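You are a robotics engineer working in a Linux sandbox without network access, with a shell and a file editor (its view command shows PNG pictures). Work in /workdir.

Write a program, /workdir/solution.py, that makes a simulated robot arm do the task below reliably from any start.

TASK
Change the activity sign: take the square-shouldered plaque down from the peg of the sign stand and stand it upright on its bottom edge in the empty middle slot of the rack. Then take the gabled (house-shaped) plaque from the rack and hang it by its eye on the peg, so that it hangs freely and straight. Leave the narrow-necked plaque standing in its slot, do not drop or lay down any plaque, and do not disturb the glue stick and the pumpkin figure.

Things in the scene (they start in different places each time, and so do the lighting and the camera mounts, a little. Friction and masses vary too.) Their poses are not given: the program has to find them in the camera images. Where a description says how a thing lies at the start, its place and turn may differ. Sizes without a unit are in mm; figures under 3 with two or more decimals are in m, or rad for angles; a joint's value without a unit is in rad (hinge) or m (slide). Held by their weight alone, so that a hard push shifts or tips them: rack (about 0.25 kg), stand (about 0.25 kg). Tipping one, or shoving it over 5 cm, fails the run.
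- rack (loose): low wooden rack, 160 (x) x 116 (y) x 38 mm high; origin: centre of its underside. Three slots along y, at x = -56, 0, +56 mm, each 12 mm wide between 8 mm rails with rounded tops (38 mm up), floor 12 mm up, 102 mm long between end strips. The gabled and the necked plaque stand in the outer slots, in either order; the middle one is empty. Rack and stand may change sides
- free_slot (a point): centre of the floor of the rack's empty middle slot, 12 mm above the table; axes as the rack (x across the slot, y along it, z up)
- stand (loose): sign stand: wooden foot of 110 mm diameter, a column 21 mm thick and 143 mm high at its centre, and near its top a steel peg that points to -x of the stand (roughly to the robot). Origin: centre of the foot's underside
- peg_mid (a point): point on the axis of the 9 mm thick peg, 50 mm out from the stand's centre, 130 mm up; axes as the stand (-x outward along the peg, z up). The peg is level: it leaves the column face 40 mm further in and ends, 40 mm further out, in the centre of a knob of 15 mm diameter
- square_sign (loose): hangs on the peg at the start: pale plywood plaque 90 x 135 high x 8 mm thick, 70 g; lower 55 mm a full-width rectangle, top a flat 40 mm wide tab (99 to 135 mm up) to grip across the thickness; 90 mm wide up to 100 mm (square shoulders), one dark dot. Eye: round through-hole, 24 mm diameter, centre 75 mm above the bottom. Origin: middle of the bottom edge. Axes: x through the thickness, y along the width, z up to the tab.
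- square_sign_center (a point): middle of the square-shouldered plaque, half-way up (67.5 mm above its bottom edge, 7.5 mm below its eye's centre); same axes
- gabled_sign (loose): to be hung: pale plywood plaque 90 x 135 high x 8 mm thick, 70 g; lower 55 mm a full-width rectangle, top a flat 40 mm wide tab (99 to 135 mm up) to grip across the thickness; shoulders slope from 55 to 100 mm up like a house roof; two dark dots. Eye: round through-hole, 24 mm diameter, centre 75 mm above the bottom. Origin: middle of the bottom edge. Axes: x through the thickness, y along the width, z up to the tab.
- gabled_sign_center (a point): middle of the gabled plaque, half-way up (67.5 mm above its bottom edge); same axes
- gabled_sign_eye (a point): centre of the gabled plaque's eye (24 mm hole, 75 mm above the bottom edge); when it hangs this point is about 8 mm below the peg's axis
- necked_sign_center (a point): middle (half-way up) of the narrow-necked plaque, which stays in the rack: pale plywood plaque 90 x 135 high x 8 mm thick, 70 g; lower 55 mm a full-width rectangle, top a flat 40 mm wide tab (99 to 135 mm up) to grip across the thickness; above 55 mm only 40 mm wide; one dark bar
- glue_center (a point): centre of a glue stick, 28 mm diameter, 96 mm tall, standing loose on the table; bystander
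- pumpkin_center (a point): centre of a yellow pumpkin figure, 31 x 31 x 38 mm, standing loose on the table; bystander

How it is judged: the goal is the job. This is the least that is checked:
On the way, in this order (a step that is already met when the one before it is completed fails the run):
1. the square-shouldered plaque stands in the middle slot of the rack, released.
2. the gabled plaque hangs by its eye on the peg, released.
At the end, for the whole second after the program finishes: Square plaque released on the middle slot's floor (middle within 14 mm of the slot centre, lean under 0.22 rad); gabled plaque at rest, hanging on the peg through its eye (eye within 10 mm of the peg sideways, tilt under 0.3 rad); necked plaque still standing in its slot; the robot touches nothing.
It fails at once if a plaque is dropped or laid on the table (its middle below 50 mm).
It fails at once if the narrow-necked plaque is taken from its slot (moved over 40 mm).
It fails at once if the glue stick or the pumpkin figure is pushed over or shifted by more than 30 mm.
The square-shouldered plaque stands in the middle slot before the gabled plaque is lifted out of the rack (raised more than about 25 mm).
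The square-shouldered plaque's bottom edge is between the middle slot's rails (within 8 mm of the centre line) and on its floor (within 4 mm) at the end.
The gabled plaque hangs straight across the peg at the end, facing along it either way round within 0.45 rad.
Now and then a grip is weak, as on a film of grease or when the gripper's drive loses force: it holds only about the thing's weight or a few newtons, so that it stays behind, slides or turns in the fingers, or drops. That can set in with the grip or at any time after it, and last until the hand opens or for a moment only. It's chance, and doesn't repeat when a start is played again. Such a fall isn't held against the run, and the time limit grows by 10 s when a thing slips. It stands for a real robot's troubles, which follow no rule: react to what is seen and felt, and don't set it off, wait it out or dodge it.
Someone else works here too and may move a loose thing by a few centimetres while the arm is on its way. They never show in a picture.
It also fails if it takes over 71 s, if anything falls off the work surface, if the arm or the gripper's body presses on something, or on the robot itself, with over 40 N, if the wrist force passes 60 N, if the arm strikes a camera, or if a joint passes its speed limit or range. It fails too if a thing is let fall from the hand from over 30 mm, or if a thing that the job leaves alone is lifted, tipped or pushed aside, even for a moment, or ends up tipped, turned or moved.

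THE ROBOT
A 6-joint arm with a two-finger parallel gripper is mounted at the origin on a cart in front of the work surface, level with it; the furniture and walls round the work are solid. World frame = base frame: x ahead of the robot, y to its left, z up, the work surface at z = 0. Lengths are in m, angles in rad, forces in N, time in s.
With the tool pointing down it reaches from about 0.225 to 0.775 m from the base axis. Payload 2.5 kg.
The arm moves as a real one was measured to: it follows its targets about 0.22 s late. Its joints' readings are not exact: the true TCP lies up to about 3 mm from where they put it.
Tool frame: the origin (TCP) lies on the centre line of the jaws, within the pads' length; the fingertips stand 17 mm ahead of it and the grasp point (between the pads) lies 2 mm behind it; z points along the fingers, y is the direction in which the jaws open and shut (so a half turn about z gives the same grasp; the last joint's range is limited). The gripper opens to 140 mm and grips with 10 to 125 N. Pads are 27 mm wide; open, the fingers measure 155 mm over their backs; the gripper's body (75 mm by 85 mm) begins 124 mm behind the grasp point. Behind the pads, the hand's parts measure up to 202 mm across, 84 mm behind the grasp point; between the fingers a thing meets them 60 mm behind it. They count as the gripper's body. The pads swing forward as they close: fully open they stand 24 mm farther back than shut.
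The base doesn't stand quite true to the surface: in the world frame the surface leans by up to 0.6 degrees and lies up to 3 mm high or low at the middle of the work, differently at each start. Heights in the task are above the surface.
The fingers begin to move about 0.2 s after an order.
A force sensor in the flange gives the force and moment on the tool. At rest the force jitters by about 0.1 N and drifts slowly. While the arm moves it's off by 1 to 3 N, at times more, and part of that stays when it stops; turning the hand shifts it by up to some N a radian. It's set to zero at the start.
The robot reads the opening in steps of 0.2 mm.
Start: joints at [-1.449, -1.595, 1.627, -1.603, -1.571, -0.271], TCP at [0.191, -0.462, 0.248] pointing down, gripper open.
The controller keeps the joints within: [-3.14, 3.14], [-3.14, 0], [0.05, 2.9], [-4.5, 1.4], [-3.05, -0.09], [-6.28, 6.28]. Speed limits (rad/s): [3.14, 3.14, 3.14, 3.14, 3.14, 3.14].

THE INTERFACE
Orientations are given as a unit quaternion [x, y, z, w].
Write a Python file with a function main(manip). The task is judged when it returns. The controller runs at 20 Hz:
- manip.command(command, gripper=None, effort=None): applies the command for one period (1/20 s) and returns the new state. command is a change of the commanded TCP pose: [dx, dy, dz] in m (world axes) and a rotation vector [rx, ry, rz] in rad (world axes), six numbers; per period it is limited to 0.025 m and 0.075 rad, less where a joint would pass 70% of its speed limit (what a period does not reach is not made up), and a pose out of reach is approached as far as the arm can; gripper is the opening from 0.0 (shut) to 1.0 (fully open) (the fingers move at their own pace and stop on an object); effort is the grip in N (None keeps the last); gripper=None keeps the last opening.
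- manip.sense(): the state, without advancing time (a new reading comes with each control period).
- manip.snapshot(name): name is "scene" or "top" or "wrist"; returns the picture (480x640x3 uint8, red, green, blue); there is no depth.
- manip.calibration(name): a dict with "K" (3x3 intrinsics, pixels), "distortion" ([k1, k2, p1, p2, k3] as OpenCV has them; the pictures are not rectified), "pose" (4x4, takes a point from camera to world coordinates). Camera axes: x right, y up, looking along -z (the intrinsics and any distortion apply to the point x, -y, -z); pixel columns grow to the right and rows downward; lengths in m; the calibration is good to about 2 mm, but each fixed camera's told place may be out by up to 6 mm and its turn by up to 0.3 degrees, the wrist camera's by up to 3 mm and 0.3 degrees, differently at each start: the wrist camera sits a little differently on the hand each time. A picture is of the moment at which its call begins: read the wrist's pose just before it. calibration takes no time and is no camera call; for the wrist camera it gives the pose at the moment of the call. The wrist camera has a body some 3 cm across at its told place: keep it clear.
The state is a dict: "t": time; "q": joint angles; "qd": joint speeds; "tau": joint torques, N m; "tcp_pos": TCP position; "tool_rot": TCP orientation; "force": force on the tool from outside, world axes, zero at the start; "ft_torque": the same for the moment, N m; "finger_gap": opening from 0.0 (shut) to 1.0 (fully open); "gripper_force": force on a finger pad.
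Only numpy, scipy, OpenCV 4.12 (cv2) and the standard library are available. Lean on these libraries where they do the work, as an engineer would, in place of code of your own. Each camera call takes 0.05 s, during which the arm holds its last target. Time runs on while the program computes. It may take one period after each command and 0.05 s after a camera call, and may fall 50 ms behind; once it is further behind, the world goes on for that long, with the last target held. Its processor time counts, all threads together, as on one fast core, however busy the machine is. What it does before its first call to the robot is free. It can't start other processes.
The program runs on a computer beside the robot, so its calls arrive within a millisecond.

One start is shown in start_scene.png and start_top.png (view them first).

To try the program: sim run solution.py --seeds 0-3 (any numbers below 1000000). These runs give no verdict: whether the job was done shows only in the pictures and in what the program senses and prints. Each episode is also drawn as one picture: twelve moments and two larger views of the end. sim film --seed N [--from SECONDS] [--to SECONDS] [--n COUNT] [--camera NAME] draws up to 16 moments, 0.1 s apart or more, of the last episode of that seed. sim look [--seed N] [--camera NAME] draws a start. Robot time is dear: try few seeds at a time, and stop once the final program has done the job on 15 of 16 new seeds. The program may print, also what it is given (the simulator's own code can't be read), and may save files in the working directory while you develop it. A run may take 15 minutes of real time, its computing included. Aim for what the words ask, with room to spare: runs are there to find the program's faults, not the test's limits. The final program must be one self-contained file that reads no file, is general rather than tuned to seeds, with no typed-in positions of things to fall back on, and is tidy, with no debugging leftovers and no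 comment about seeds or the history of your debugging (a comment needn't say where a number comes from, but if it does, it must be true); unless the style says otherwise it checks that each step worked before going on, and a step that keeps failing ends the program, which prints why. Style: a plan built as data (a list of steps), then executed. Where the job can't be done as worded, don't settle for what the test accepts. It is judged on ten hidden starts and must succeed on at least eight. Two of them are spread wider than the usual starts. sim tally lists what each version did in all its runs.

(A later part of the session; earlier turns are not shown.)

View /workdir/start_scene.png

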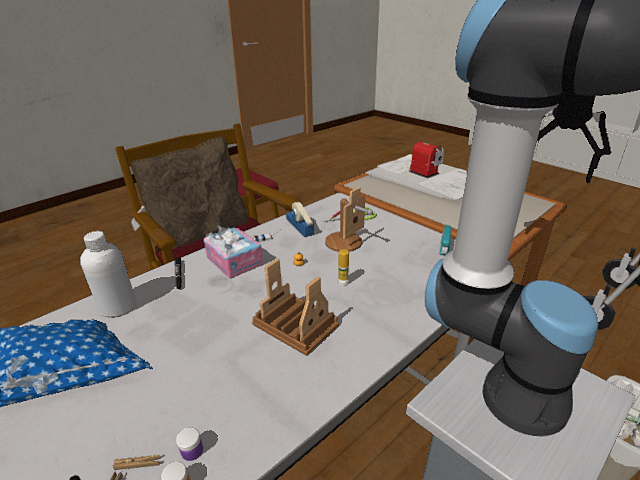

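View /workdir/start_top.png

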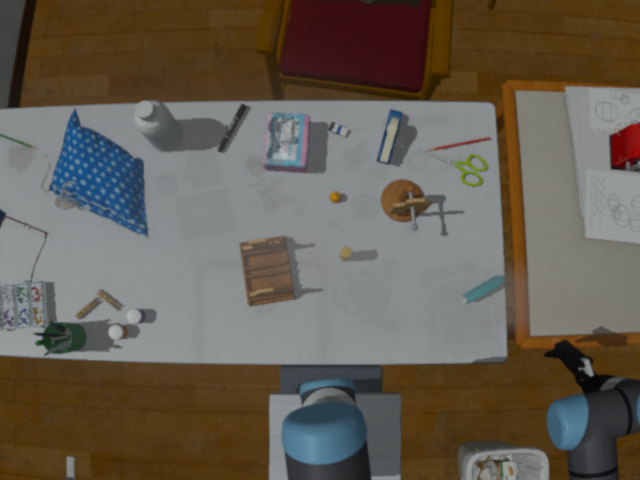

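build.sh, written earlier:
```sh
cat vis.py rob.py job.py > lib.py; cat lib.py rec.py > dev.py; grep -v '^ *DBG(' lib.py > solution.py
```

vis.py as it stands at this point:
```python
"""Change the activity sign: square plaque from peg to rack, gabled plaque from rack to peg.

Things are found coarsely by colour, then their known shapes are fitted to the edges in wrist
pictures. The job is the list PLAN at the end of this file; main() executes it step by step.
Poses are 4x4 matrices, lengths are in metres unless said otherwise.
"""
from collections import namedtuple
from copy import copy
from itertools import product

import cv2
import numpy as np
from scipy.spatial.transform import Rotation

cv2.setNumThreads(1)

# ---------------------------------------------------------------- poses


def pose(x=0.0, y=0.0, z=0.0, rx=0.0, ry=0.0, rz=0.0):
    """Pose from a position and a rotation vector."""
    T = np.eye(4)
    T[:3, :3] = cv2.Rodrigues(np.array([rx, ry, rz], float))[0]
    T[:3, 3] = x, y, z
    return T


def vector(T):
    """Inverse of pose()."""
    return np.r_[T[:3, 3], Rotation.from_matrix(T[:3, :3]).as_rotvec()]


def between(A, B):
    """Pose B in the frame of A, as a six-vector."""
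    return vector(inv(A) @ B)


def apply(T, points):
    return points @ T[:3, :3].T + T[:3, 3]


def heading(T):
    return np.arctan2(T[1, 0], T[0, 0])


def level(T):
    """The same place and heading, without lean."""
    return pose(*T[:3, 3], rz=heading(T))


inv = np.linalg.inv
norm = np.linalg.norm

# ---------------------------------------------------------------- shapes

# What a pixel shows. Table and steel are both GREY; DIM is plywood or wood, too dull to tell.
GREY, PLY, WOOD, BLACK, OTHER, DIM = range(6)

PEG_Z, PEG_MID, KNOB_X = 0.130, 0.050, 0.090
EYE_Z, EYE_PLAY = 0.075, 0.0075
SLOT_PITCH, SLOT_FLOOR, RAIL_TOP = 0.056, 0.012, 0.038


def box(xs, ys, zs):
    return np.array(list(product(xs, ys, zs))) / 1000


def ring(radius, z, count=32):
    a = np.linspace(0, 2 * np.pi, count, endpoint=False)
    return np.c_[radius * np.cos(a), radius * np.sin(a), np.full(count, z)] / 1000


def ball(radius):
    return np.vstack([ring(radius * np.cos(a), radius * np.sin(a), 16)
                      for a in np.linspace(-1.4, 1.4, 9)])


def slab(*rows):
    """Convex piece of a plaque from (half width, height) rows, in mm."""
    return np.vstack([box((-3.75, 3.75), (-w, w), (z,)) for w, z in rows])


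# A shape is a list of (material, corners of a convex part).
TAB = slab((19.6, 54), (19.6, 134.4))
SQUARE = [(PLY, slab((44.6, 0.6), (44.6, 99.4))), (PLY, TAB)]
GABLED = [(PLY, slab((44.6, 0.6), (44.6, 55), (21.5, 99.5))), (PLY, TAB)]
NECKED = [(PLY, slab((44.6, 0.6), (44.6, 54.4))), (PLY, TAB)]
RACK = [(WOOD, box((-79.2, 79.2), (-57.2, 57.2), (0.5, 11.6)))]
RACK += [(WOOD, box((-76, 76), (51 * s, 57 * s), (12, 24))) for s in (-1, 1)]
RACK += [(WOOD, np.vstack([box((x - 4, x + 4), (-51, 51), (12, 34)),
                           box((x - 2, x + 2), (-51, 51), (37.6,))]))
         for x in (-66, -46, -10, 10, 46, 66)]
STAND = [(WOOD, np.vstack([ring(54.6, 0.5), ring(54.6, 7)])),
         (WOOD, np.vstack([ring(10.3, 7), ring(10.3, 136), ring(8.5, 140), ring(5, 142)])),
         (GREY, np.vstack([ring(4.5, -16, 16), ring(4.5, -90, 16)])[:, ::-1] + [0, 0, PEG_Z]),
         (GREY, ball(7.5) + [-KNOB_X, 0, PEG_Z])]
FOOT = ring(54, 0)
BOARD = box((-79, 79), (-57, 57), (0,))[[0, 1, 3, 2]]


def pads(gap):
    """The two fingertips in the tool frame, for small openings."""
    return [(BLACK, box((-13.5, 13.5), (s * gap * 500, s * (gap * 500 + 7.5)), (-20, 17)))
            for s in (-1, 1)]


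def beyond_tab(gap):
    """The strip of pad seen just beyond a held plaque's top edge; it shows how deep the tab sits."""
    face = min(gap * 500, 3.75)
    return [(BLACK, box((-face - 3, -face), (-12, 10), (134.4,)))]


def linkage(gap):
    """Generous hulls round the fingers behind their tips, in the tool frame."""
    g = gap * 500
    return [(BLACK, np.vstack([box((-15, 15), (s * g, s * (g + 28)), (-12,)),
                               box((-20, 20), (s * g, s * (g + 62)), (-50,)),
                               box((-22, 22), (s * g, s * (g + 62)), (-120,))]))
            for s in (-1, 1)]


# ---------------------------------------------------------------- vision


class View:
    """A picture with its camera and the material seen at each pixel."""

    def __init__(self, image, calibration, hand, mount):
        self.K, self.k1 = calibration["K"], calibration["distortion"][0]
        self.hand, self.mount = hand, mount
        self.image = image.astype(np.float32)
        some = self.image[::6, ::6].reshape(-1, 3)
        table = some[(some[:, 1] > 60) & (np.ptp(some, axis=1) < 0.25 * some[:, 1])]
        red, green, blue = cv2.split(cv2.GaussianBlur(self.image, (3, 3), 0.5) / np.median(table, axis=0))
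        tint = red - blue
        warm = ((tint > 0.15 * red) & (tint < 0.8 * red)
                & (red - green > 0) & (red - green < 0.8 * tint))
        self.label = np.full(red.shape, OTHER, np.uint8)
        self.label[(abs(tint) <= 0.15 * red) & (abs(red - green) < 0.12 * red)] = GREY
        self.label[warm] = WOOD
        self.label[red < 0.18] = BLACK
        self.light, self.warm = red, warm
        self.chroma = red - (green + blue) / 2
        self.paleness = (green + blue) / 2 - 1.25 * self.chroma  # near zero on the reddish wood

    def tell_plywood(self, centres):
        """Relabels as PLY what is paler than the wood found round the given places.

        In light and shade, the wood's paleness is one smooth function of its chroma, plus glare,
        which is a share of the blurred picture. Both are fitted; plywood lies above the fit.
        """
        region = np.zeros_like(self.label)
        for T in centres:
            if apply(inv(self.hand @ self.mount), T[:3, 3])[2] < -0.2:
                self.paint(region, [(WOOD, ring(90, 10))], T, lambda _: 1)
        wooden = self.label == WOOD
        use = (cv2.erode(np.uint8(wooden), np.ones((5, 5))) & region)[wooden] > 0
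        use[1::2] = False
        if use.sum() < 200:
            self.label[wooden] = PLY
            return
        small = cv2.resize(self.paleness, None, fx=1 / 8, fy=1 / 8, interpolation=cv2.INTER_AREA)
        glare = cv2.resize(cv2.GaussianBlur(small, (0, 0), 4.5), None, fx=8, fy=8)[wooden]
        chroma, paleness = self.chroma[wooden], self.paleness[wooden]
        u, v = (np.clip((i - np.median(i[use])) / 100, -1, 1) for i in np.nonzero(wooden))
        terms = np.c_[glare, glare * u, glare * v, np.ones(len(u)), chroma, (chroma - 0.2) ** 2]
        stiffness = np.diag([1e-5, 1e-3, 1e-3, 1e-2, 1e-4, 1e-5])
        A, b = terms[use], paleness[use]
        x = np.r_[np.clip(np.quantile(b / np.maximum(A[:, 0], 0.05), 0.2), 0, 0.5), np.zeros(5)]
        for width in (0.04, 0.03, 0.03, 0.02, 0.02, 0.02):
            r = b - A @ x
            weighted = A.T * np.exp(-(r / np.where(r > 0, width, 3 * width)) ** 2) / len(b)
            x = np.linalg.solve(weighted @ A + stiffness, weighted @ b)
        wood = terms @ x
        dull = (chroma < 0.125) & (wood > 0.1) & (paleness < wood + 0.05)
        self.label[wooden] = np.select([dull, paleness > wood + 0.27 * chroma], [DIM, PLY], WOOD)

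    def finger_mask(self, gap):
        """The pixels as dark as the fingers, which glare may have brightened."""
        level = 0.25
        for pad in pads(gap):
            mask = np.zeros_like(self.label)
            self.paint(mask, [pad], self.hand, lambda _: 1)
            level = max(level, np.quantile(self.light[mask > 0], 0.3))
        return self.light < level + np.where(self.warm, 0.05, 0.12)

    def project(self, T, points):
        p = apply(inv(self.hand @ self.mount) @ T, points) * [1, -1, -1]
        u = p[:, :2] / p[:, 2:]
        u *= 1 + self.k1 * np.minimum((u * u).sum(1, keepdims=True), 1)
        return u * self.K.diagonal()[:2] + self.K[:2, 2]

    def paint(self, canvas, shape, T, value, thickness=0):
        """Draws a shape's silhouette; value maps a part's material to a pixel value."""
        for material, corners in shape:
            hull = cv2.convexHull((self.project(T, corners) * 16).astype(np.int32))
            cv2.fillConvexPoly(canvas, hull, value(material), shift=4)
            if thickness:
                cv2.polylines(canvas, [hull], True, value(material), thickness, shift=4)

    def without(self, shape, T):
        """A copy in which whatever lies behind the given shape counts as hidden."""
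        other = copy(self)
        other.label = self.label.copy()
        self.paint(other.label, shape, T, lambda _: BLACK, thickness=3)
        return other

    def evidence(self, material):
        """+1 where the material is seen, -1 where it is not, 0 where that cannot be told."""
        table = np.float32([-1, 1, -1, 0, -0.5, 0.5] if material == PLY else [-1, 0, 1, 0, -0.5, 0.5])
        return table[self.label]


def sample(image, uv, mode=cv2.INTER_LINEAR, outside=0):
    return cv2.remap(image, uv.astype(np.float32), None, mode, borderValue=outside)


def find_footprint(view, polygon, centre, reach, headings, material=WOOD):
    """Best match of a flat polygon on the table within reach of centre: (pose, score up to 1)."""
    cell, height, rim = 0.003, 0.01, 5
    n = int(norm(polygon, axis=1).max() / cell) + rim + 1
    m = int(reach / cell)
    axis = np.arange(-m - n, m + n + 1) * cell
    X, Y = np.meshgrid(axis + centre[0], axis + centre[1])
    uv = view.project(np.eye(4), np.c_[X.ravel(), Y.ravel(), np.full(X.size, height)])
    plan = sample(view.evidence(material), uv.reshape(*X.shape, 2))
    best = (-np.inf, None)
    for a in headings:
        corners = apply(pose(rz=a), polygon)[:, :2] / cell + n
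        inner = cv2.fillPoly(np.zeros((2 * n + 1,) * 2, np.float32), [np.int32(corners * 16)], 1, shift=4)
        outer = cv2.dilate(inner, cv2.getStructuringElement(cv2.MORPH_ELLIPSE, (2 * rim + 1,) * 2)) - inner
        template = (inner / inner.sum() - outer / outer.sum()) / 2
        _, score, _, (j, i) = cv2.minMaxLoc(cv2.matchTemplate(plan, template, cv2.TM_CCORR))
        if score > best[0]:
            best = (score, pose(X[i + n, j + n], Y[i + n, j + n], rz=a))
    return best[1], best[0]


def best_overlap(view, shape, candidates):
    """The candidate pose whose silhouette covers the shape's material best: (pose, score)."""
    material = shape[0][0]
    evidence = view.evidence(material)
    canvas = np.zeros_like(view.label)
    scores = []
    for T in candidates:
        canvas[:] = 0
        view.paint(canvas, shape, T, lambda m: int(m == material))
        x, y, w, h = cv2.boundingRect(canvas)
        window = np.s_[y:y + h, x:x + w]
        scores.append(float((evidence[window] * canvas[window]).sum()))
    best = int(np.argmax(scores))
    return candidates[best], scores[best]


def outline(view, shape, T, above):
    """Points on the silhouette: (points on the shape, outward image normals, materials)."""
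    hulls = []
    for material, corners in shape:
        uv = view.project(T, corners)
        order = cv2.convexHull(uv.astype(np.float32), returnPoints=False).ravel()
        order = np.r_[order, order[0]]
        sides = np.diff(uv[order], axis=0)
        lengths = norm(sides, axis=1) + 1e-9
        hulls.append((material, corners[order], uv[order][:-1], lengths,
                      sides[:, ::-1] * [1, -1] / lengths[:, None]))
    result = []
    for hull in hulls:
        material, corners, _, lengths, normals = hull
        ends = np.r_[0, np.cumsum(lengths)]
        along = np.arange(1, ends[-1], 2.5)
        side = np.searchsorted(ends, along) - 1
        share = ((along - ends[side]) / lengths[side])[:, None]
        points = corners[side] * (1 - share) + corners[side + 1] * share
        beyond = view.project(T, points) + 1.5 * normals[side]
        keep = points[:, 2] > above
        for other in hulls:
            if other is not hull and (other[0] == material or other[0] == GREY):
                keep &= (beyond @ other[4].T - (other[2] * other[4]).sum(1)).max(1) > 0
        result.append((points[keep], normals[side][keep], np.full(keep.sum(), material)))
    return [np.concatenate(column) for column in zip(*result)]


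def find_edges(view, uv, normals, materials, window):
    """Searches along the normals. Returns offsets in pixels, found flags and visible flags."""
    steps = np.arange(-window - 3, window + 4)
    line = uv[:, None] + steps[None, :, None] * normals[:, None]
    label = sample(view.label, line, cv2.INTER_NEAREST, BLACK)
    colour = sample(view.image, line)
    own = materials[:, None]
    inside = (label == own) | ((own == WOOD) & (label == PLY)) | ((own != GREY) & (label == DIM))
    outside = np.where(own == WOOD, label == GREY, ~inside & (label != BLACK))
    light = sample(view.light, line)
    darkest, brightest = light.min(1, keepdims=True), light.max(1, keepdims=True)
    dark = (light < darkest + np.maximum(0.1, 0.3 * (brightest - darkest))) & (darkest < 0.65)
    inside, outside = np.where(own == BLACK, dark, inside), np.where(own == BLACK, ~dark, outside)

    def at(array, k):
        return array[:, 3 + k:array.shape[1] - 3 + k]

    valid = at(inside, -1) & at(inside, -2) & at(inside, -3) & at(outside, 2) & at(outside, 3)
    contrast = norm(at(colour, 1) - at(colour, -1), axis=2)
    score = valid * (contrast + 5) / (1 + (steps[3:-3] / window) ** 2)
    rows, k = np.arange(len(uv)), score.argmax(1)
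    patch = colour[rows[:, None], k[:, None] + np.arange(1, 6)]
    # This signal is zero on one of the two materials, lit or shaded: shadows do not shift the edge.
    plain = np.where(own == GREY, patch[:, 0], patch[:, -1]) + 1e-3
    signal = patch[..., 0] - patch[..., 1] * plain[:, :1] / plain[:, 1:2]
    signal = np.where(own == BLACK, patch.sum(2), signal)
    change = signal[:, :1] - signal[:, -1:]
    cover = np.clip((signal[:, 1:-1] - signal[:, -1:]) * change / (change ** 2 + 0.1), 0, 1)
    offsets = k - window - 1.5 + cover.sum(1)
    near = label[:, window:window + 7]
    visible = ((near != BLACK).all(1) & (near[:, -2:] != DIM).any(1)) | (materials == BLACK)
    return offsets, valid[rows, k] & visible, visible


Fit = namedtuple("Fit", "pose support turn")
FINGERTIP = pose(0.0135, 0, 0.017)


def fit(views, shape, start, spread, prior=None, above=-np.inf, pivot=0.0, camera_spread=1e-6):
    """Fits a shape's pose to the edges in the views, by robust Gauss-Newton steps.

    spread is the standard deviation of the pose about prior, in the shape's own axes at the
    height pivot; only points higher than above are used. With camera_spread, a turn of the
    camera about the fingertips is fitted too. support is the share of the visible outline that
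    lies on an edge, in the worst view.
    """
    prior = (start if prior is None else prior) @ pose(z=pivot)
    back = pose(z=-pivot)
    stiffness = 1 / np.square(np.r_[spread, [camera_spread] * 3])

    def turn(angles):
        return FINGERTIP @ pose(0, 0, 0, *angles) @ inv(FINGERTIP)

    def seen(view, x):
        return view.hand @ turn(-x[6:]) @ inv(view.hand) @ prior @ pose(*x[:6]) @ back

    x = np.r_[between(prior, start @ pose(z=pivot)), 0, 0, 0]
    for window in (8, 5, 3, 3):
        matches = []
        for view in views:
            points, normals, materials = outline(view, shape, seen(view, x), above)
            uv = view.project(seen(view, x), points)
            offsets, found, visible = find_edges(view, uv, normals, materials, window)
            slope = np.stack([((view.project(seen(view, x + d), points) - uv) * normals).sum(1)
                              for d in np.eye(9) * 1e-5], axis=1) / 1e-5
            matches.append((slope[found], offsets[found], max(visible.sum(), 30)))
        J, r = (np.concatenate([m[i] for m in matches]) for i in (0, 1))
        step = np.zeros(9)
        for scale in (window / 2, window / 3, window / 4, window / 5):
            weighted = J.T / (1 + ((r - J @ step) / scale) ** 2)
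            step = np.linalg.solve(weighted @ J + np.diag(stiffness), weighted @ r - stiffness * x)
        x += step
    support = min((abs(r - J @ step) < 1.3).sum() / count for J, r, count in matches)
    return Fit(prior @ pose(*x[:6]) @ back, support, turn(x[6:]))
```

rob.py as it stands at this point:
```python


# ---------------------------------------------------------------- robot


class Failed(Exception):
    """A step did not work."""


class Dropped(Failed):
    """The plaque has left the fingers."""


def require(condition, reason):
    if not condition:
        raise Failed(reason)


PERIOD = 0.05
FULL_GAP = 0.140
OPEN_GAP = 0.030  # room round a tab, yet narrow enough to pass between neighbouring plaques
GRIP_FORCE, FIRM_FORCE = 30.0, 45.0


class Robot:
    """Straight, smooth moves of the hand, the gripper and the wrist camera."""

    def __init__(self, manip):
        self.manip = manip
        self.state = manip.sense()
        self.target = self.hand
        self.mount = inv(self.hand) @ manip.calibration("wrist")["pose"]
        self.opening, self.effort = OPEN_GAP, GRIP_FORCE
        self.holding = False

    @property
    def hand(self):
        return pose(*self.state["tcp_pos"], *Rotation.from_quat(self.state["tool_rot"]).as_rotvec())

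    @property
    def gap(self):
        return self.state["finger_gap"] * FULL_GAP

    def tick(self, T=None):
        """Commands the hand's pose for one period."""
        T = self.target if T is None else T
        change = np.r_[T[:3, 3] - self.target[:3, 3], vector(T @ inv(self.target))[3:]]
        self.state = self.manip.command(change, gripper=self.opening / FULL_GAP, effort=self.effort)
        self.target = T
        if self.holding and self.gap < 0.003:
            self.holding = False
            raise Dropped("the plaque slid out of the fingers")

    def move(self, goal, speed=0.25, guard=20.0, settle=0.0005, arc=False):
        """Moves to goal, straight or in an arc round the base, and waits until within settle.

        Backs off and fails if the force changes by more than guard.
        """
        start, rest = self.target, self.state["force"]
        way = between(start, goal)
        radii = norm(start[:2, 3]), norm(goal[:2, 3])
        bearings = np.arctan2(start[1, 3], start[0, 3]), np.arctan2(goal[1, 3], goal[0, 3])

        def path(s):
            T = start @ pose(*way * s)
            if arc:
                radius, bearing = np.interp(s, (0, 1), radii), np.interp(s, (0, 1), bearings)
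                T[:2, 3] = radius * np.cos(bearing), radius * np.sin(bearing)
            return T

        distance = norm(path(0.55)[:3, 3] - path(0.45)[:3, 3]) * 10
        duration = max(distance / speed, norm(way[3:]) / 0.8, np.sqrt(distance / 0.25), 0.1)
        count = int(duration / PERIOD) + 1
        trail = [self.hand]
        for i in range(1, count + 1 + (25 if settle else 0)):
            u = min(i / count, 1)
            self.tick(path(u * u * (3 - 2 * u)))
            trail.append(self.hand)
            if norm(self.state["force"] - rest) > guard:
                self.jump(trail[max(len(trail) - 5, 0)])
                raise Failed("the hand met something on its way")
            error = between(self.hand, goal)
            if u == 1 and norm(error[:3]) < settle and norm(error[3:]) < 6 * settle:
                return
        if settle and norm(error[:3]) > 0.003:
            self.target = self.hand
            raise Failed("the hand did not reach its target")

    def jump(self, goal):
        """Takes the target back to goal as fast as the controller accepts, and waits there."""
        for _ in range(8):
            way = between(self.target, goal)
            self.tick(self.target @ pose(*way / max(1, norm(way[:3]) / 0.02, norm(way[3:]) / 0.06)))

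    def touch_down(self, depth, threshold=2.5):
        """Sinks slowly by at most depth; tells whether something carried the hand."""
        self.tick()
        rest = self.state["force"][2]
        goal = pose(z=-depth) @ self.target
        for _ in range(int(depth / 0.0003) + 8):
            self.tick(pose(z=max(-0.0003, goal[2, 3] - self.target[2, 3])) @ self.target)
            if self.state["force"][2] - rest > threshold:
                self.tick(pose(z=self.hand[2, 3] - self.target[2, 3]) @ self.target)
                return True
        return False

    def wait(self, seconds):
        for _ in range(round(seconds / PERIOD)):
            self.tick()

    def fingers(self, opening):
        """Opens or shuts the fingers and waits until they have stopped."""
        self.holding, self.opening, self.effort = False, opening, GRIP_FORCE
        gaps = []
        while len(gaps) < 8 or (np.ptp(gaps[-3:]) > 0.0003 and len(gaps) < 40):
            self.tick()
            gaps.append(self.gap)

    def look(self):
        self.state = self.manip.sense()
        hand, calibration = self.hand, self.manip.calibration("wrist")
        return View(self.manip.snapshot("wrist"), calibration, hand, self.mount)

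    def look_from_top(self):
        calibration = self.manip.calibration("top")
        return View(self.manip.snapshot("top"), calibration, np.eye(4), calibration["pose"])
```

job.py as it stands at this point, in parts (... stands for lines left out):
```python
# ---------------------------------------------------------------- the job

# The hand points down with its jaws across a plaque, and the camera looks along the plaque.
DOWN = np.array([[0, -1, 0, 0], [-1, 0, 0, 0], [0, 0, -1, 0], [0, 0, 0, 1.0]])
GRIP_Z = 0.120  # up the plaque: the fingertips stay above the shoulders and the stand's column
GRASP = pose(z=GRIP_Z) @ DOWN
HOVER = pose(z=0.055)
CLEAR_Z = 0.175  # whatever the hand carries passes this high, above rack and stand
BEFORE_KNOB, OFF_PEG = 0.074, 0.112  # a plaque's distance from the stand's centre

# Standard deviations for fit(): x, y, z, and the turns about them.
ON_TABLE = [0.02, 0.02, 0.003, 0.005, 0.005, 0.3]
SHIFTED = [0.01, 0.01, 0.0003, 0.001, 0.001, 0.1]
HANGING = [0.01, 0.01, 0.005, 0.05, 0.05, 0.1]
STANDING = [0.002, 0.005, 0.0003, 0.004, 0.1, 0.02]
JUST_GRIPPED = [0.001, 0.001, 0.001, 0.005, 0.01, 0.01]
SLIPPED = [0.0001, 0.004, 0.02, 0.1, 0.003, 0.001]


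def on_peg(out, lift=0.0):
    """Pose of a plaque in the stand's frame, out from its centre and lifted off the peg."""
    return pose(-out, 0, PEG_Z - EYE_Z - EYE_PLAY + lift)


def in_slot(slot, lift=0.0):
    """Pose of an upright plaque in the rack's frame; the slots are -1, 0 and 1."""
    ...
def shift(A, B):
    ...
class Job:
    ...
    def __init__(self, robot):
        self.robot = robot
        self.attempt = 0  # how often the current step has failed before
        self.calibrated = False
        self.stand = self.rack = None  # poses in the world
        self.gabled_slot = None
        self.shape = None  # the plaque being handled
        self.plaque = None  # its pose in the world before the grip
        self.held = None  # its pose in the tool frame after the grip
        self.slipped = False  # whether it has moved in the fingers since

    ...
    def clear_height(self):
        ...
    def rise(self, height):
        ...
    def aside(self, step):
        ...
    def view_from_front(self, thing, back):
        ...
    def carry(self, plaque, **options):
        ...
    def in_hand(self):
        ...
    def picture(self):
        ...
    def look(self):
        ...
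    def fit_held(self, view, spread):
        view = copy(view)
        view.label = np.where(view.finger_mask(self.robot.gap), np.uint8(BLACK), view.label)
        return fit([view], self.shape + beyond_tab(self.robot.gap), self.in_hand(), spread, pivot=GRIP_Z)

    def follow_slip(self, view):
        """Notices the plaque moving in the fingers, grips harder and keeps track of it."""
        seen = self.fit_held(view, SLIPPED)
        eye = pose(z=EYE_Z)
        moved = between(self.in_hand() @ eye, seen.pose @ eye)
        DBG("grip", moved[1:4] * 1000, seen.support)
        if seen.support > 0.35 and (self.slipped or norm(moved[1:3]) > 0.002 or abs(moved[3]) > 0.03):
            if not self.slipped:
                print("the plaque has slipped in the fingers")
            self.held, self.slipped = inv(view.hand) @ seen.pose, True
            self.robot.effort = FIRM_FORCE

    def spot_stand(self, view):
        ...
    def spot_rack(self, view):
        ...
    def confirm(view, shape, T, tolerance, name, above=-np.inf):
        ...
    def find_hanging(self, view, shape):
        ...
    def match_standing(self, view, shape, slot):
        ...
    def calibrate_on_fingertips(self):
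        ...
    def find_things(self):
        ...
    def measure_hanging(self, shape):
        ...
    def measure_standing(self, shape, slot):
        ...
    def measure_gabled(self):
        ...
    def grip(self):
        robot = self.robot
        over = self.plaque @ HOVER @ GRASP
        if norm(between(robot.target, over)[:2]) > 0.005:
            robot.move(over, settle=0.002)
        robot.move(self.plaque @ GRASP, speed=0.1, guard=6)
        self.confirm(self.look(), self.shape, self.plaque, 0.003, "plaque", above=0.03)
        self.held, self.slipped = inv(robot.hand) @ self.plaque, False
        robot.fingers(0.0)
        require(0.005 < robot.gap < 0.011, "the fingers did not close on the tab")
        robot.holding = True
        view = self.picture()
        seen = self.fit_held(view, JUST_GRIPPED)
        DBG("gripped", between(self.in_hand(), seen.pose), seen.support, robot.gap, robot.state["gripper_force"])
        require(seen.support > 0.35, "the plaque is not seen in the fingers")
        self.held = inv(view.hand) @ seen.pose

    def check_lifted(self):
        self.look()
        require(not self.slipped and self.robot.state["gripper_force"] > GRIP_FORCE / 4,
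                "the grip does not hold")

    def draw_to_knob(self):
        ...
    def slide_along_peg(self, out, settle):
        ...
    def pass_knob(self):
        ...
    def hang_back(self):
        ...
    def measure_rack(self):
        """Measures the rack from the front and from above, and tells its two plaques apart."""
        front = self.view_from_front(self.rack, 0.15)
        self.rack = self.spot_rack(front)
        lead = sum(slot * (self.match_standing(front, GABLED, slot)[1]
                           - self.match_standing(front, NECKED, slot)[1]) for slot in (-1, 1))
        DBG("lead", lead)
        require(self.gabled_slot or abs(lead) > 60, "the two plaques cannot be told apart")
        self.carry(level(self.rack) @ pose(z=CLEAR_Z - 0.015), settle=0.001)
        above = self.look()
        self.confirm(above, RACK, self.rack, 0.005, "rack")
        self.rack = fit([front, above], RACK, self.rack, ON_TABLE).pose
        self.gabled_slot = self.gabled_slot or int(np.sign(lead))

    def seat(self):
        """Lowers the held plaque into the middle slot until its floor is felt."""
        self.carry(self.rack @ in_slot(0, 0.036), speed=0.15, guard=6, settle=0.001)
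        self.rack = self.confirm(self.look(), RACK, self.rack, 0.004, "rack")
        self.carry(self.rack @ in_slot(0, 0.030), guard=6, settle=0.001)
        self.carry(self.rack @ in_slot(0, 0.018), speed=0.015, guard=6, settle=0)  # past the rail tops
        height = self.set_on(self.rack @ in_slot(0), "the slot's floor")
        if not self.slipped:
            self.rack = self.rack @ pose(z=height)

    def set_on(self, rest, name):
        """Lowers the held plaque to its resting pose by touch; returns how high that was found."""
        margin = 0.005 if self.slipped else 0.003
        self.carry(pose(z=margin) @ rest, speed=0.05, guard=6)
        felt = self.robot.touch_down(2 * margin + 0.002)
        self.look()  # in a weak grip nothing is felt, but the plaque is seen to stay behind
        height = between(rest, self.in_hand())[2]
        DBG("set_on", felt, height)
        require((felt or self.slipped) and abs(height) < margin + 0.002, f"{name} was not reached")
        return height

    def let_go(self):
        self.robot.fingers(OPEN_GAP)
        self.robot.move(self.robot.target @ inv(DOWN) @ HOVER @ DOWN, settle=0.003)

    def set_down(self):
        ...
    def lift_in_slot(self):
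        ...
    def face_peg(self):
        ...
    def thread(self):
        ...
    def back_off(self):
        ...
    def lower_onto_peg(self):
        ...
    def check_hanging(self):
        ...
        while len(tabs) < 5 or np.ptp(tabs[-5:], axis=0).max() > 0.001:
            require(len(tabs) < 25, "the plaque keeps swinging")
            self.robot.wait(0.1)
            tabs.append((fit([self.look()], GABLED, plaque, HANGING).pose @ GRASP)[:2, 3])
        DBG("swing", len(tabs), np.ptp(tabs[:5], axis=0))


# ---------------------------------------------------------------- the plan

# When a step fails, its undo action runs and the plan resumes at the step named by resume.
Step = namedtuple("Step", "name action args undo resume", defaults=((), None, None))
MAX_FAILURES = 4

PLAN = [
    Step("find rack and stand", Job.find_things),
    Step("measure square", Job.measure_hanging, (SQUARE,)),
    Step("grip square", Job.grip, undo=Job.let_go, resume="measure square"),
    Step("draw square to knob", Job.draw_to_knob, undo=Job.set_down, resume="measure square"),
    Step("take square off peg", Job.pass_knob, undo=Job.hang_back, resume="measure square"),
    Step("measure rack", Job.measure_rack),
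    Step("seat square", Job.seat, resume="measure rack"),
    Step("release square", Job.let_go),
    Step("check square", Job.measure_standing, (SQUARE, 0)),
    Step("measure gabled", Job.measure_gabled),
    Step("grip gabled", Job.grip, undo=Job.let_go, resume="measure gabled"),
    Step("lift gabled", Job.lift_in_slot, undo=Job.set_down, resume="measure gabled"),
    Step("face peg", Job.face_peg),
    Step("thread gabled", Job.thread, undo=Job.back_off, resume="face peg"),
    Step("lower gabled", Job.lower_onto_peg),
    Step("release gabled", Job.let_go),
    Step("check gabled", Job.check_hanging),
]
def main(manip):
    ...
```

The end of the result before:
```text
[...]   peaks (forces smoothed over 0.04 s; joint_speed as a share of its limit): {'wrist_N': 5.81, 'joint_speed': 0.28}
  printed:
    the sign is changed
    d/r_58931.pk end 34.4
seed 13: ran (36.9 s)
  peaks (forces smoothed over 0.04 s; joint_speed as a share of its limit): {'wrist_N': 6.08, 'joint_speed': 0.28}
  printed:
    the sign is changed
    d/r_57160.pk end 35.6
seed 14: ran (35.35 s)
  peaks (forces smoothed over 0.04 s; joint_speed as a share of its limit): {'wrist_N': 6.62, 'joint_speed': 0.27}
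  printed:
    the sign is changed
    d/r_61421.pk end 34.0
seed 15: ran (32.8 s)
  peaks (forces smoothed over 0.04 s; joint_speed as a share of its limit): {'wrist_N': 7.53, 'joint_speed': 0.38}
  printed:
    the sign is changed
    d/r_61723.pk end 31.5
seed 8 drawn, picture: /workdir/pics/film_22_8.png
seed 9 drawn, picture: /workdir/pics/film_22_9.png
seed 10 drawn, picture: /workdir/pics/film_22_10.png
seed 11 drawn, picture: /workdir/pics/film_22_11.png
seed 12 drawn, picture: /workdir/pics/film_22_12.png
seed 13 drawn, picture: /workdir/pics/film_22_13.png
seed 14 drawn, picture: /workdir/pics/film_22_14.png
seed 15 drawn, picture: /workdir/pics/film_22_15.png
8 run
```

```bash
cd /workdir; cat > summ.py <<'E'
import sys,pickle,numpy as np,glob,os
for f in sorted(glob.glob('d/r_*.txt'),key=os.path.getmtime)[-int(sys.argv[1]):]:
    L=pickle.load(open(f[:-3]+'pk','rb'))[1];h=(L[:,7]<9);h=h&np.roll(h,3)&np.roll(h,-3);T=open(f).read().split('\n')
    print(f,'minF %.0f'%L[h,8].min(),(L[h,8]<20).sum(),*[l.replace('   ',' ') for l in T if l.split()[0] in('set_on','final','swing','lead')])
    print('      ',*[l[:58] for l in T if l.startswith(('bare','spot rack'))][::2])
E
python3 summ.py 8
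```

View /workdir/pics/film_22_13.png

```text
d/r_62719.txt minF 31 0 lead 438 set_on True -0.001363 set_on True 0.0002083 final [-0.05  0.0003 -0.001  -0.0085  0.0059 -0.0023] swing 5 [0.0001 0.0001]
       spot rack 0.7289 0.75 [ 0.0003 -0.0002  0.0035  0.0028 -0. spot rack 0.5412 0.7079 [ 0.0002 -0.0002  0.0003  0.0001  
d/r_58376.txt minF 31 0 lead 389 set_on True -0.002698 set_on True -0.0003341 final [-0.0497  0.0003 -0.0006 -0.0186  0.0042 -0.0111] swing 5 [0.0001 0.0001]
       spot rack 0.7445 0.7567 [ 0.0066  0.0044 -0.0015  0.0024 - spot rack 0.5236 0.6981 [ 0.0002 -0.0002  0.0003  0.0001  
d/r_61912.txt minF 31 0 lead -523 set_on True -0.001711 set_on True -0.000589 final [-0.0495  0.0005 -0.0012 -0.0062  0.0094 -0.0105] swing 5 [0.0003 0.0001]
       spot rack 0.7638 0.7296 [ 0.0024  0.0027  0.0038  0.002  - spot rack 0.5805 0.8636 [-0.0002 -0.0001  0.0001  0.0001 -
d/r_57241.txt minF 31 0 lead 377 set_on True -0.001061 set_on True 0.0003475 final [-0.0494  0.0009 -0.0017 -0.0276  0.0085 -0.0009] swing 5 [0.0001 0.0002]
       spot rack 0.66 0.7481 [-0.0076 -0.0013  0.0015  0.0025  0. spot rack 0.5374 0.7344 [0.0001 0.0001 0.0003 0.     0.000
d/r_58931.txt minF 31 0 lead -432 set_on True -0.001269 set_on True -0.0002909 final [-0.0502  0.0003 -0.0006 -0.0133  0.0026 -0.0101] swing 5 [0.0002 0.0001]
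       spot rack 0.7669 0.7528 [ 0.0026 -0.0039  0.004   0.0028 - spot rack 0.5641 0.8636 [-0.0004 -0.      0.0001  0.0001 -
d/r_61421.txt minF 31 0 lead -459 set_on True -0.00148 set_on True -0.0001772 final [-0.0498  0.0006 -0.0012 -0.02  0.0052 -0.001 ] swing 5 [0.0001 0.0001]
       spot rack 0.7612 0.7509 [ 0.0017 -0.0069  0.0036  0.0027 - spot rack 0.5674 0.8548 [-0.0005 -0.0001  0.0001  0.0001 -
d/r_57160.txt minF 31 0 lead -492 set_on True -0.002087 set_on True -0.0008309 final [-0.0494  0.0006 -0.0015 -0.0239  0.0081 -0.0077] swing 5 [0.0002 0.0001]
       spot rack 0.7743 0.7612 [-0.0026 -0.0005  0.0019  0.0031 - spot rack 0.5711 0.8667 [-0.0003 -0.      0.0002  0.0001 -
d/r_61723.txt minF 31 0 lead 379 set_on True -0.0007901 set_on True -0.000566 final [-0.0501 -0.0001 -0.0002 -0.0001  0.0038 -0.004 ] swing 5 [0.0003 0.0002]
       spot rack 0.7395 0.8821 [ 0.003  -0.     -0.0007  0.0023 - spot rack 0.5378 0.7175 [ 0.0003 -0.0002  0.0003  0.0002 -
```

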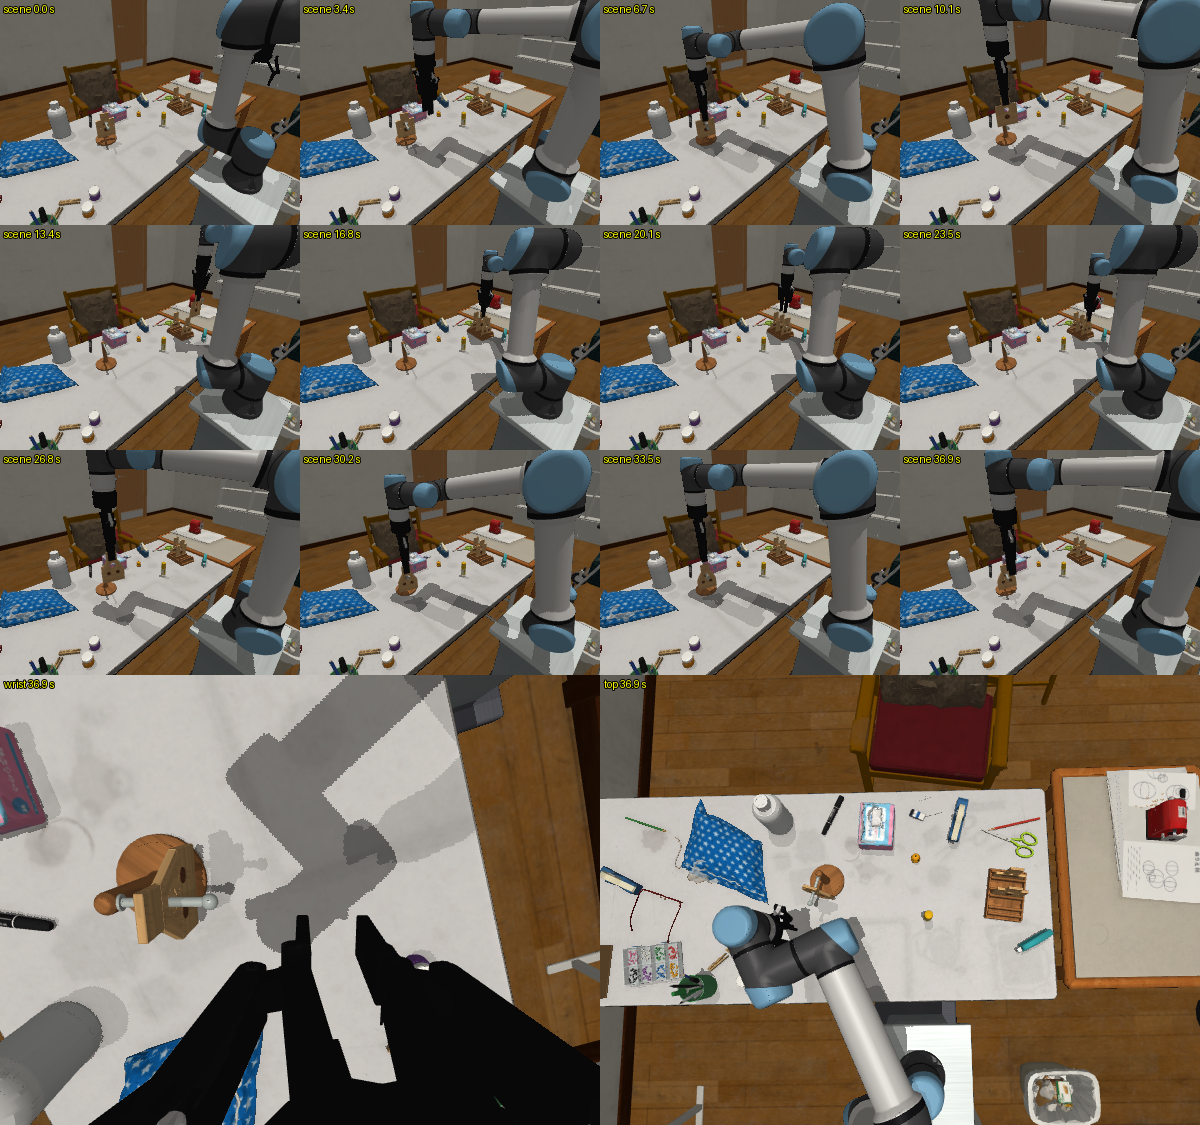

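```bash
cd /workdir; python3 - <<'E'
def rep(a,b):
    global s
    assert a in s,a
    s=s.replace(a,b)
s=open('vis.py').read()
rep("(-79.2, 79.2), (-57.2, 57.2)","(-79.4, 79.4), (-57.4, 57.4)")
a=s.index("FOOT = ring");b=s.index("\n\ndef pads(")
s=s[:a]+"FOOT, BOARD = STAND[:1], RACK[:1]\n"+s[b:]
a=s.index("def find_footprint");b=s.index("def best_overlap")
s=s[:a]+'''def find_footprint(view, shape, centre, reach, headings):
    """Best match of a flat shape on the table within reach of centre: (pose, score up to 1)."""
    cell, height, rim = 0.003, 0.01, 5
    n = int(max(norm(corners[:, :2], axis=1).max() for _, corners in shape) / cell) + rim + 1
    m = int(reach / cell)
    axis = np.arange(-m - n, m + n + 1) * cell
    X, Y = np.meshgrid(axis + centre[0], axis + centre[1])
    uv = view.project(np.eye(4), np.c_[X.ravel(), Y.ravel(), np.full(X.size, height)])
    plan = sample(view.evidence(shape[0][0]), uv.reshape(*X.shape, 2))
    disc = cv2.getStructuringElement(cv2.MORPH_ELLIPSE, (2 * rim + 1, 2 * rim + 1))
    best = (None, -np.inf)
    for a in headings:
        inner = np.zeros((2 * n + 1, 2 * n + 1), np.float32)
        for _, corners in shape:
            cells = apply(pose(rz=a), corners)[:, :2] / cell + n
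            cv2.fillConvexPoly(inner, cv2.convexHull(np.int32(cells * 16)), 1, shift=4)
        outer = cv2.dilate(inner, disc) - inner
        template = (inner / inner.sum() - outer / outer.sum()) / 2
        _, score, _, (j, i) = cv2.minMaxLoc(cv2.matchTemplate(plan, template, cv2.TM_CCORR))
        if score > best[1]:
            best = (pose(X[i + n, j + n], Y[i + n, j + n], rz=a), score)
    return best


'''+s[b:]
open('vis.py','w').write(s)

s=open('rob.py').read()
rep("if self.holding and self.gap < 0.003:","if self.holding and self.gap < self.gripped_gap / 2:")
rep("        self.holding = False\n\n    @property\n    def hand","        self.holding, self.gripped_gap = False, 0.0\n\n    @property\n    def hand")
rep("    def look(self):",'''    def grasp(self, width):
        """Shuts the fingers on something of the given width."""
        self.fingers(0.0)
        require(abs(self.gap - width) < 0.0035, "the fingers did not close on the tab")
        self.holding, self.gripped_gap = True, self.gap

    def look(self):''')
open('rob.py','w').write(s)

s=open('job.py').read()
rep("HOVER = pose(z=0.055)\n","""HOVER = pose(z=0.055)
# A plaque that lies on the table is gripped by the tab's edges, the hand leaning 45 degrees to the
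# tab's end. With the plaque upright again, the hand leans as far to one of its faces.
LYING = pose(z=0.004, ry=-np.pi / 2) @ pose(z=-0.07)
EDGE_GRASP = pose(0.018, 0, 0.124, ry=np.pi / 4) @ pose(rx=np.pi)
""")
rep("SLIPPED = [0.0001, 0.004, 0.02, 0.1, 0.003, 0.001]\n","SLIPPED = [0.0001, 0.004, 0.02, 0.1, 0.003, 0.001]\nSLIPPED_EDGEWISE = [0.001, 0.001, 0.002, 0.02, 0.2, 0.02]\nFALLEN = [0.003, 0.01, 0.01, 0.1, 0.03, 0.03]\n")
rep("        self.slipped = False  # whether","        self.edgewise = False  # whether it is held by the tab's edges\n        self.slipped = False  # whether")
rep('''        return fit([view], self.shape + beyond_tab(self.robot.gap), self.in_hand(), spread, pivot=GRIP_Z)
''','''        shape = self.shape if self.edgewise else self.shape + beyond_tab(self.robot.gap)
        return fit([view], shape, self.in_hand(), spread, pivot=GRIP_Z)
''')
rep("self.fit_held(view, SLIPPED)","self.fit_held(view, SLIPPED_EDGEWISE if self.edgewise else SLIPPED)")
rep('''        DBG("grip", moved[1:4] * 1000, seen.support)
        if seen.support > 0.35 and (self.slipped or norm(moved[1:3]) > 0.002 or abs(moved[3]) > 0.03):''','''        DBG("grip", moved * 1000, seen.support)
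        if seen.support > 0.35 and (self.slipped or norm(moved[:3]) > 0.002 or norm(moved[3:]) > 0.03):''')
a=s.index("        self.held, self.slipped = inv(robot.hand) @ self.plaque");b=s.index("    def check_lifted")
s=s[:a]+'''        self.close_on_tab(0.008, JUST_GRIPPED)

    def close_on_tab(self, width, spread):
        robot = self.robot
        self.held = inv(robot.hand) @ self.plaque
        self.slipped, self.edgewise = False, width > 0.02
        robot.grasp(width)
        view = self.picture()
        seen = self.fit_held(view, spread)
        DBG("gripped", between(self.in_hand(), seen.pose), seen.support, robot.gap, robot.state["gripper_force"])
        require(seen.support > 0.35, "the plaque is not seen in the fingers")
        self.held = inv(view.hand) @ seen.pose

'''+s[b:]
rep("self.carry(level(self.rack) @ pose(z=CLEAR_Z - 0.015), settle=0.001)","self.robot.move(level(self.rack) @ pose(z=self.clear_height() - 0.015) @ DOWN, settle=0.001)")
a=s.index("    def seat(self)");b=s.index("    def set_on(")
s=s[:a]+'''    def home_slot(self):
        return self.gabled_slot if self.shape is GABLED else 0

    def seat(self):
        """Lowers the held plaque into its slot until the floor is felt."""
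        def place(lift):
            return self.rack @ in_slot(self.home_slot(), lift) @ self.facing()

        self.carry(place(0.036), speed=0.15, guard=6, settle=0.001)
        self.rack = self.confirm(self.look(), RACK, self.rack, 0.005, "rack")
        self.carry(place(0.030), guard=6, settle=0.001)
        self.carry(place(0.018), speed=0.015, guard=6, settle=0)  # past the rail tops
        height = self.set_on(place(0), "the slot's floor")
        if not (self.slipped or self.edgewise):
            self.rack = self.rack @ pose(z=height)

    def facing(self):
        """The half turn, if any, that keeps a hand holding a plaque edgewise within reach."""
        far = norm((self.rack @ in_slot(self.home_slot()))[:2, 3]) > 0.5
        return pose(rz=np.pi if self.edgewise and far else 0)

'''+s[b:]
rep('''        self.robot.fingers(OPEN_GAP)
        self.robot.move(self.robot.target @ inv(DOWN) @ HOVER @ DOWN, settle=0.003)
''','''        """Opens the fingers and draws them back."""
        robot = self.robot
        robot.fingers(EDGE_GAP if self.edgewise else OPEN_GAP)
        robot.move(robot.target @ inv(HOVER), settle=0.003)
        if self.edgewise:
            self.rise(self.clear_height())
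            robot.opening, self.edgewise = OPEN_GAP, False
''')
a=s.index("\n\n# ---------------------------------------------------------------- the plan")
s=s[:a]+'''
    # ---- actions after a fall

    def find_landing(self):
        """Tells whether the plaque that has just fallen is on the peg, in its slot or elsewhere."""
        self.plaque = self.in_hand()
        self.let_go()
        self.rise(self.clear_height())
        with suppress(Failed):
            if norm(between(self.stand @ on_peg(PEG_MID), self.plaque)[:2]) < 0.06:
                self.measure_hanging(self.shape)
                return "peg"
        with suppress(Failed):
            if norm(between(self.rack @ in_slot(self.home_slot()), self.plaque)[:2]) < 0.03:
                self.measure_standing(self.shape, self.home_slot())
                return "slot"
        return "table"

    def measure_lying(self):
        """Finds the plaque flat on the table near where it fell, and checks there is room."""
        robot, lying = self.robot, [(PLY, apply(LYING, corners)) for _, corners in self.shape]
        centre = self.plaque[:2, 3] + [0, self.aside(0.15)]
        first = self.view_from_above(centre + [0, 0.06], 0.33)
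        T, score = find_footprint(first, lying, centre, 0.25, np.arange(0, 2 * np.pi, 0.1))
        DBG("lying", vector(T), score)
        require(score > 0.6, "the fallen plaque is not seen lying flat on the table")
        T = pose(z=self.stand[2, 3]) @ T @ LYING
        rough = fit([first], self.shape, T, FALLEN).pose
        second = self.view_from_above((rough @ GRASP)[:2, 3] + [0, 0.08], self.clear_height())
        seen = fit([first, second], self.shape, rough, FALLEN, prior=T)
        DBG("lying", between(T, seen.pose), seen.support)
        require(seen.support > 0.55 and seen.pose[2, 0] > np.cos(0.12), "the fallen plaque is not flat")
        self.plaque = seen.pose
        wrist = (self.plaque @ EDGE_GRASP @ pose(z=-0.34))[:2, 3]
        require(0.22 < norm(wrist) < 0.77, "the fallen plaque's tab is out of reach")
        room = np.zeros_like(first.label)
        first.paint(room, [(OTHER, box((0,), (-55, 55), (142, 270)))], self.plaque, lambda _: 1)
        taken = np.isin(first.label[room > 0], (GREY, BLACK), invert=True).mean()
        DBG("room", taken, norm(wrist))
        require(taken < 0.03, "there is no room for the hand at the fallen plaque's tab")

    def view_from_above(self, xy, height):
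        self.rise(self.clear_height())
        self.robot.move(pose(*xy * max(1, 0.27 / norm(xy)), height) @ DOWN, settle=0.001, arc=True)
        return self.look()

    def grip_lying(self):
        robot, grasp = self.robot, self.plaque @ EDGE_GRASP
        robot.opening = EDGE_GAP
        robot.move(pose(z=0.2) @ grasp, settle=0, arc=True)
        robot.move(pose(z=0.04) @ grasp, guard=8, settle=0.001)
        self.plaque = fit([self.look()], self.shape, self.plaque, FALLEN).pose
        robot.move(pose(z=0.007) @ self.plaque @ EDGE_GRASP, speed=0.05, guard=6)
        require(robot.touch_down(0.014), "the table was not felt")
        robot.move(pose(z=0.003) @ robot.target)
        self.close_on_tab(0.040, SLIPPED_EDGEWISE)
        robot.effort = FIRM_FORCE

    def turn_upright(self):
        """Brings the plaque upright over its slot, unwinding the wrist on the way."""
        robot = self.robot
        self.rise(self.clear_height())
        over = self.rack @ in_slot(self.home_slot(), CLEAR_Z - SLOT_FLOOR) @ self.facing()
        across = robot.target[:3, 1]
        unwound = pose(*(robot.target[:3, 3] + (over @ inv(self.held))[:3, 3]) / 2,
                       rz=np.arctan2(-across[1], -across[0]) / 3)
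        robot.move(unwound @ DOWN, settle=0, arc=True)
        self.carry(over, settle=0.001, arc=True)
        self.look()

    def raise_hand(self):
        self.rise(self.clear_height())


# ---------------------------------------------------------------- the plan

# When a step fails, its undo action runs and the plan resumes at the step named by resume, or
# with the same step again.
Step = namedtuple("Step", "name action args undo resume", defaults=((), None, None))
MAX_FAILURES = 4

'''+s[s.index("PLAN = ["):s.index("\n\ndef main")]+'''
# Stands a plaque that has fallen on the table in its slot.
PICK_UP = [
    Step("measure rack again", Job.measure_rack),
    Step("measure fallen", Job.measure_lying),
    Step("grip fallen", Job.grip_lying, undo=Job.let_go, resume="measure fallen"),
    Step("turn fallen upright", Job.turn_upright),
    Step("seat fallen", Job.seat, resume="turn fallen upright"),
    Step("release fallen", Job.let_go),
]


def index_of(name, steps):
    return [step.name for step in steps].index(name)


def plan_from(name):
    return PLAN[index_of(name, PLAN):]


# The rest of the job after a fall, by plaque and by where it has landed.
AFTER_FALL = {
    ("square", "peg"): plan_from("measure square"),
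    ("square", "slot"): plan_from("check square"),
    ("square", "table"): PICK_UP + plan_from("check square"),
    ("gabled", "peg"): plan_from("check gabled"),
    ("gabled", "slot"): plan_from("measure gabled"),
    ("gabled", "table"): PICK_UP + plan_from("measure gabled"),
}


def execute(job, steps, failures):
    """Runs the steps, with their retries; raises Failed if one of them keeps failing."""
    index = 0
    while index < len(steps):
        step = steps[index]
        job.attempt = failures[step.name]
        DBG("== %.1f" % job.robot.state["t"], step.name)
        try:
            step.action(job, *step.args)
            index += 1
        except Failed as failure:
            print(f"{step.name}: {failure}")
            failures[step.name] += 1
            require(failures[step.name] < MAX_FAILURES, f"'{step.name}' keeps failing: {failure}")
            if step.undo:
                step.undo(job)
            index = index_of(step.resume or step.name, steps)


def main(manip):
    job, steps, failures = Job(Robot(manip)), PLAN, Counter()
    try:
        for _ in range(MAX_FAILURES):
            try:
                execute(job, steps, failures)
                print("the sign is changed")
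                return
            except Dropped:
                name = "gabled" if job.shape is GABLED else "square"
                print(f"the {name} plaque has fallen from the fingers")
                steps = AFTER_FALL[name, job.find_landing()]
        raise Failed("the plaques keep falling")
    except Failed as failure:
        print(f"giving up: {failure}")
'''
rep('''
    def raise_hand(self):
        self.rise(self.clear_height())
''','')
rep("robot.opening = EDGE_GAP\n","robot.opening, self.edgewise = EDGE_GAP, True\n")
rep("        self.slipped, self.edgewise = False, width > 0.02\n","        self.slipped = False\n")
open('job.py','w').write(s)
s=open('rob.py').read()
rep("class Dropped(Failed)","class Dropped(Exception)");rep('''            raise Dropped("the plaque slid out of the fingers")''','''            raise Dropped''')
rep("GRIP_FORCE, FIRM","EDGE_GAP = 0.056  # room round a tab's edges\nGRIP_FORCE, FIRM")
open('rob.py','w').write(s)
s=open('vis.py').read()
rep("from collections import namedtuple\n","from collections import Counter, namedtuple\nfrom contextlib import suppress\n")
open('vis.py','w').write(s)
E
sh build.sh
cat > fault.py <<'E'

_ex = execute
def arm_drop(name, delay, ticks=5):
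    "open the jaws briefly, delay seconds into the named step"
    i = index_of(name, PLAN); act = PLAN[i].action; done = []
    def action(job, *a):
        if not done:
            done.append(1); m = job.robot.manip; t0 = job.robot.state['t'] + delay; cmd = m.command; n = [0]
            def command(c, gripper=None, effort=None):
                if m.sense()['t'] >= t0 and n[0] < ticks: n[0] += 1; gripper = 0.1
                return cmd(c, gripper=gripper, effort=effort)
            m.command = command
        act(job, *a)
    PLAN[i] = PLAN[i]._replace(action=action)
def arm_shift(name, what, d):
    "make the remembered pose wrong, as if the thing had been moved"
    i = index_of(name, PLAN); act = PLAN[i].action; done = []
    def action(job, *a):
        if not done:
            done.append(1); T = getattr(job, what[0]); M = T @ pose(d[0], d[1], rz=d[2]) @ inv(T)
            for w in what: setattr(job, w, M @ getattr(job, w))
        act(job, *a)
    PLAN[i] = PLAN[i]._replace(action=action)
E
(cat dev.py fault.py; echo 'arm_drop("measure rack",1.6)') > f1.py; sim run f1.py --seeds 13-14
```

```text
seed 13: ran (25.9 s)
  peaks (forces smoothed over 0.04 s; joint_speed as a share of its limit): {'wrist_N': 2.04, 'joint_speed': 0.28}
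  printed:
    the square plaque has fallen from the fingers
    measure fallen: the fallen plaque is not seen lying flat on the table
    measure fallen: the fallen plaque's tab is out of reach
    measure fallen: the fallen plaque is not seen lying flat on the table
    measure fallen: the fallen plaque's tab is out of reach
    giving up: 'measure fallen' keeps failing: the fallen plaque's tab is out of reach
    d/r_57160.pk end 24.6
seed 14: ran (56.65 s)
  peaks (forces smoothed over 0.04 s; joint_speed as a share of its limit): {'wrist_N': 13.14, 'joint_speed': 0.66}
  printed:
    the square plaque has fallen from the fingers
    the sign is changed
    d/r_61421.pk end 55.4
seed 13 drawn, picture: /workdir/pics/film_24_13.png
seed 14 drawn, picture: /workdir/pics/film_24_14.png
2 run
```

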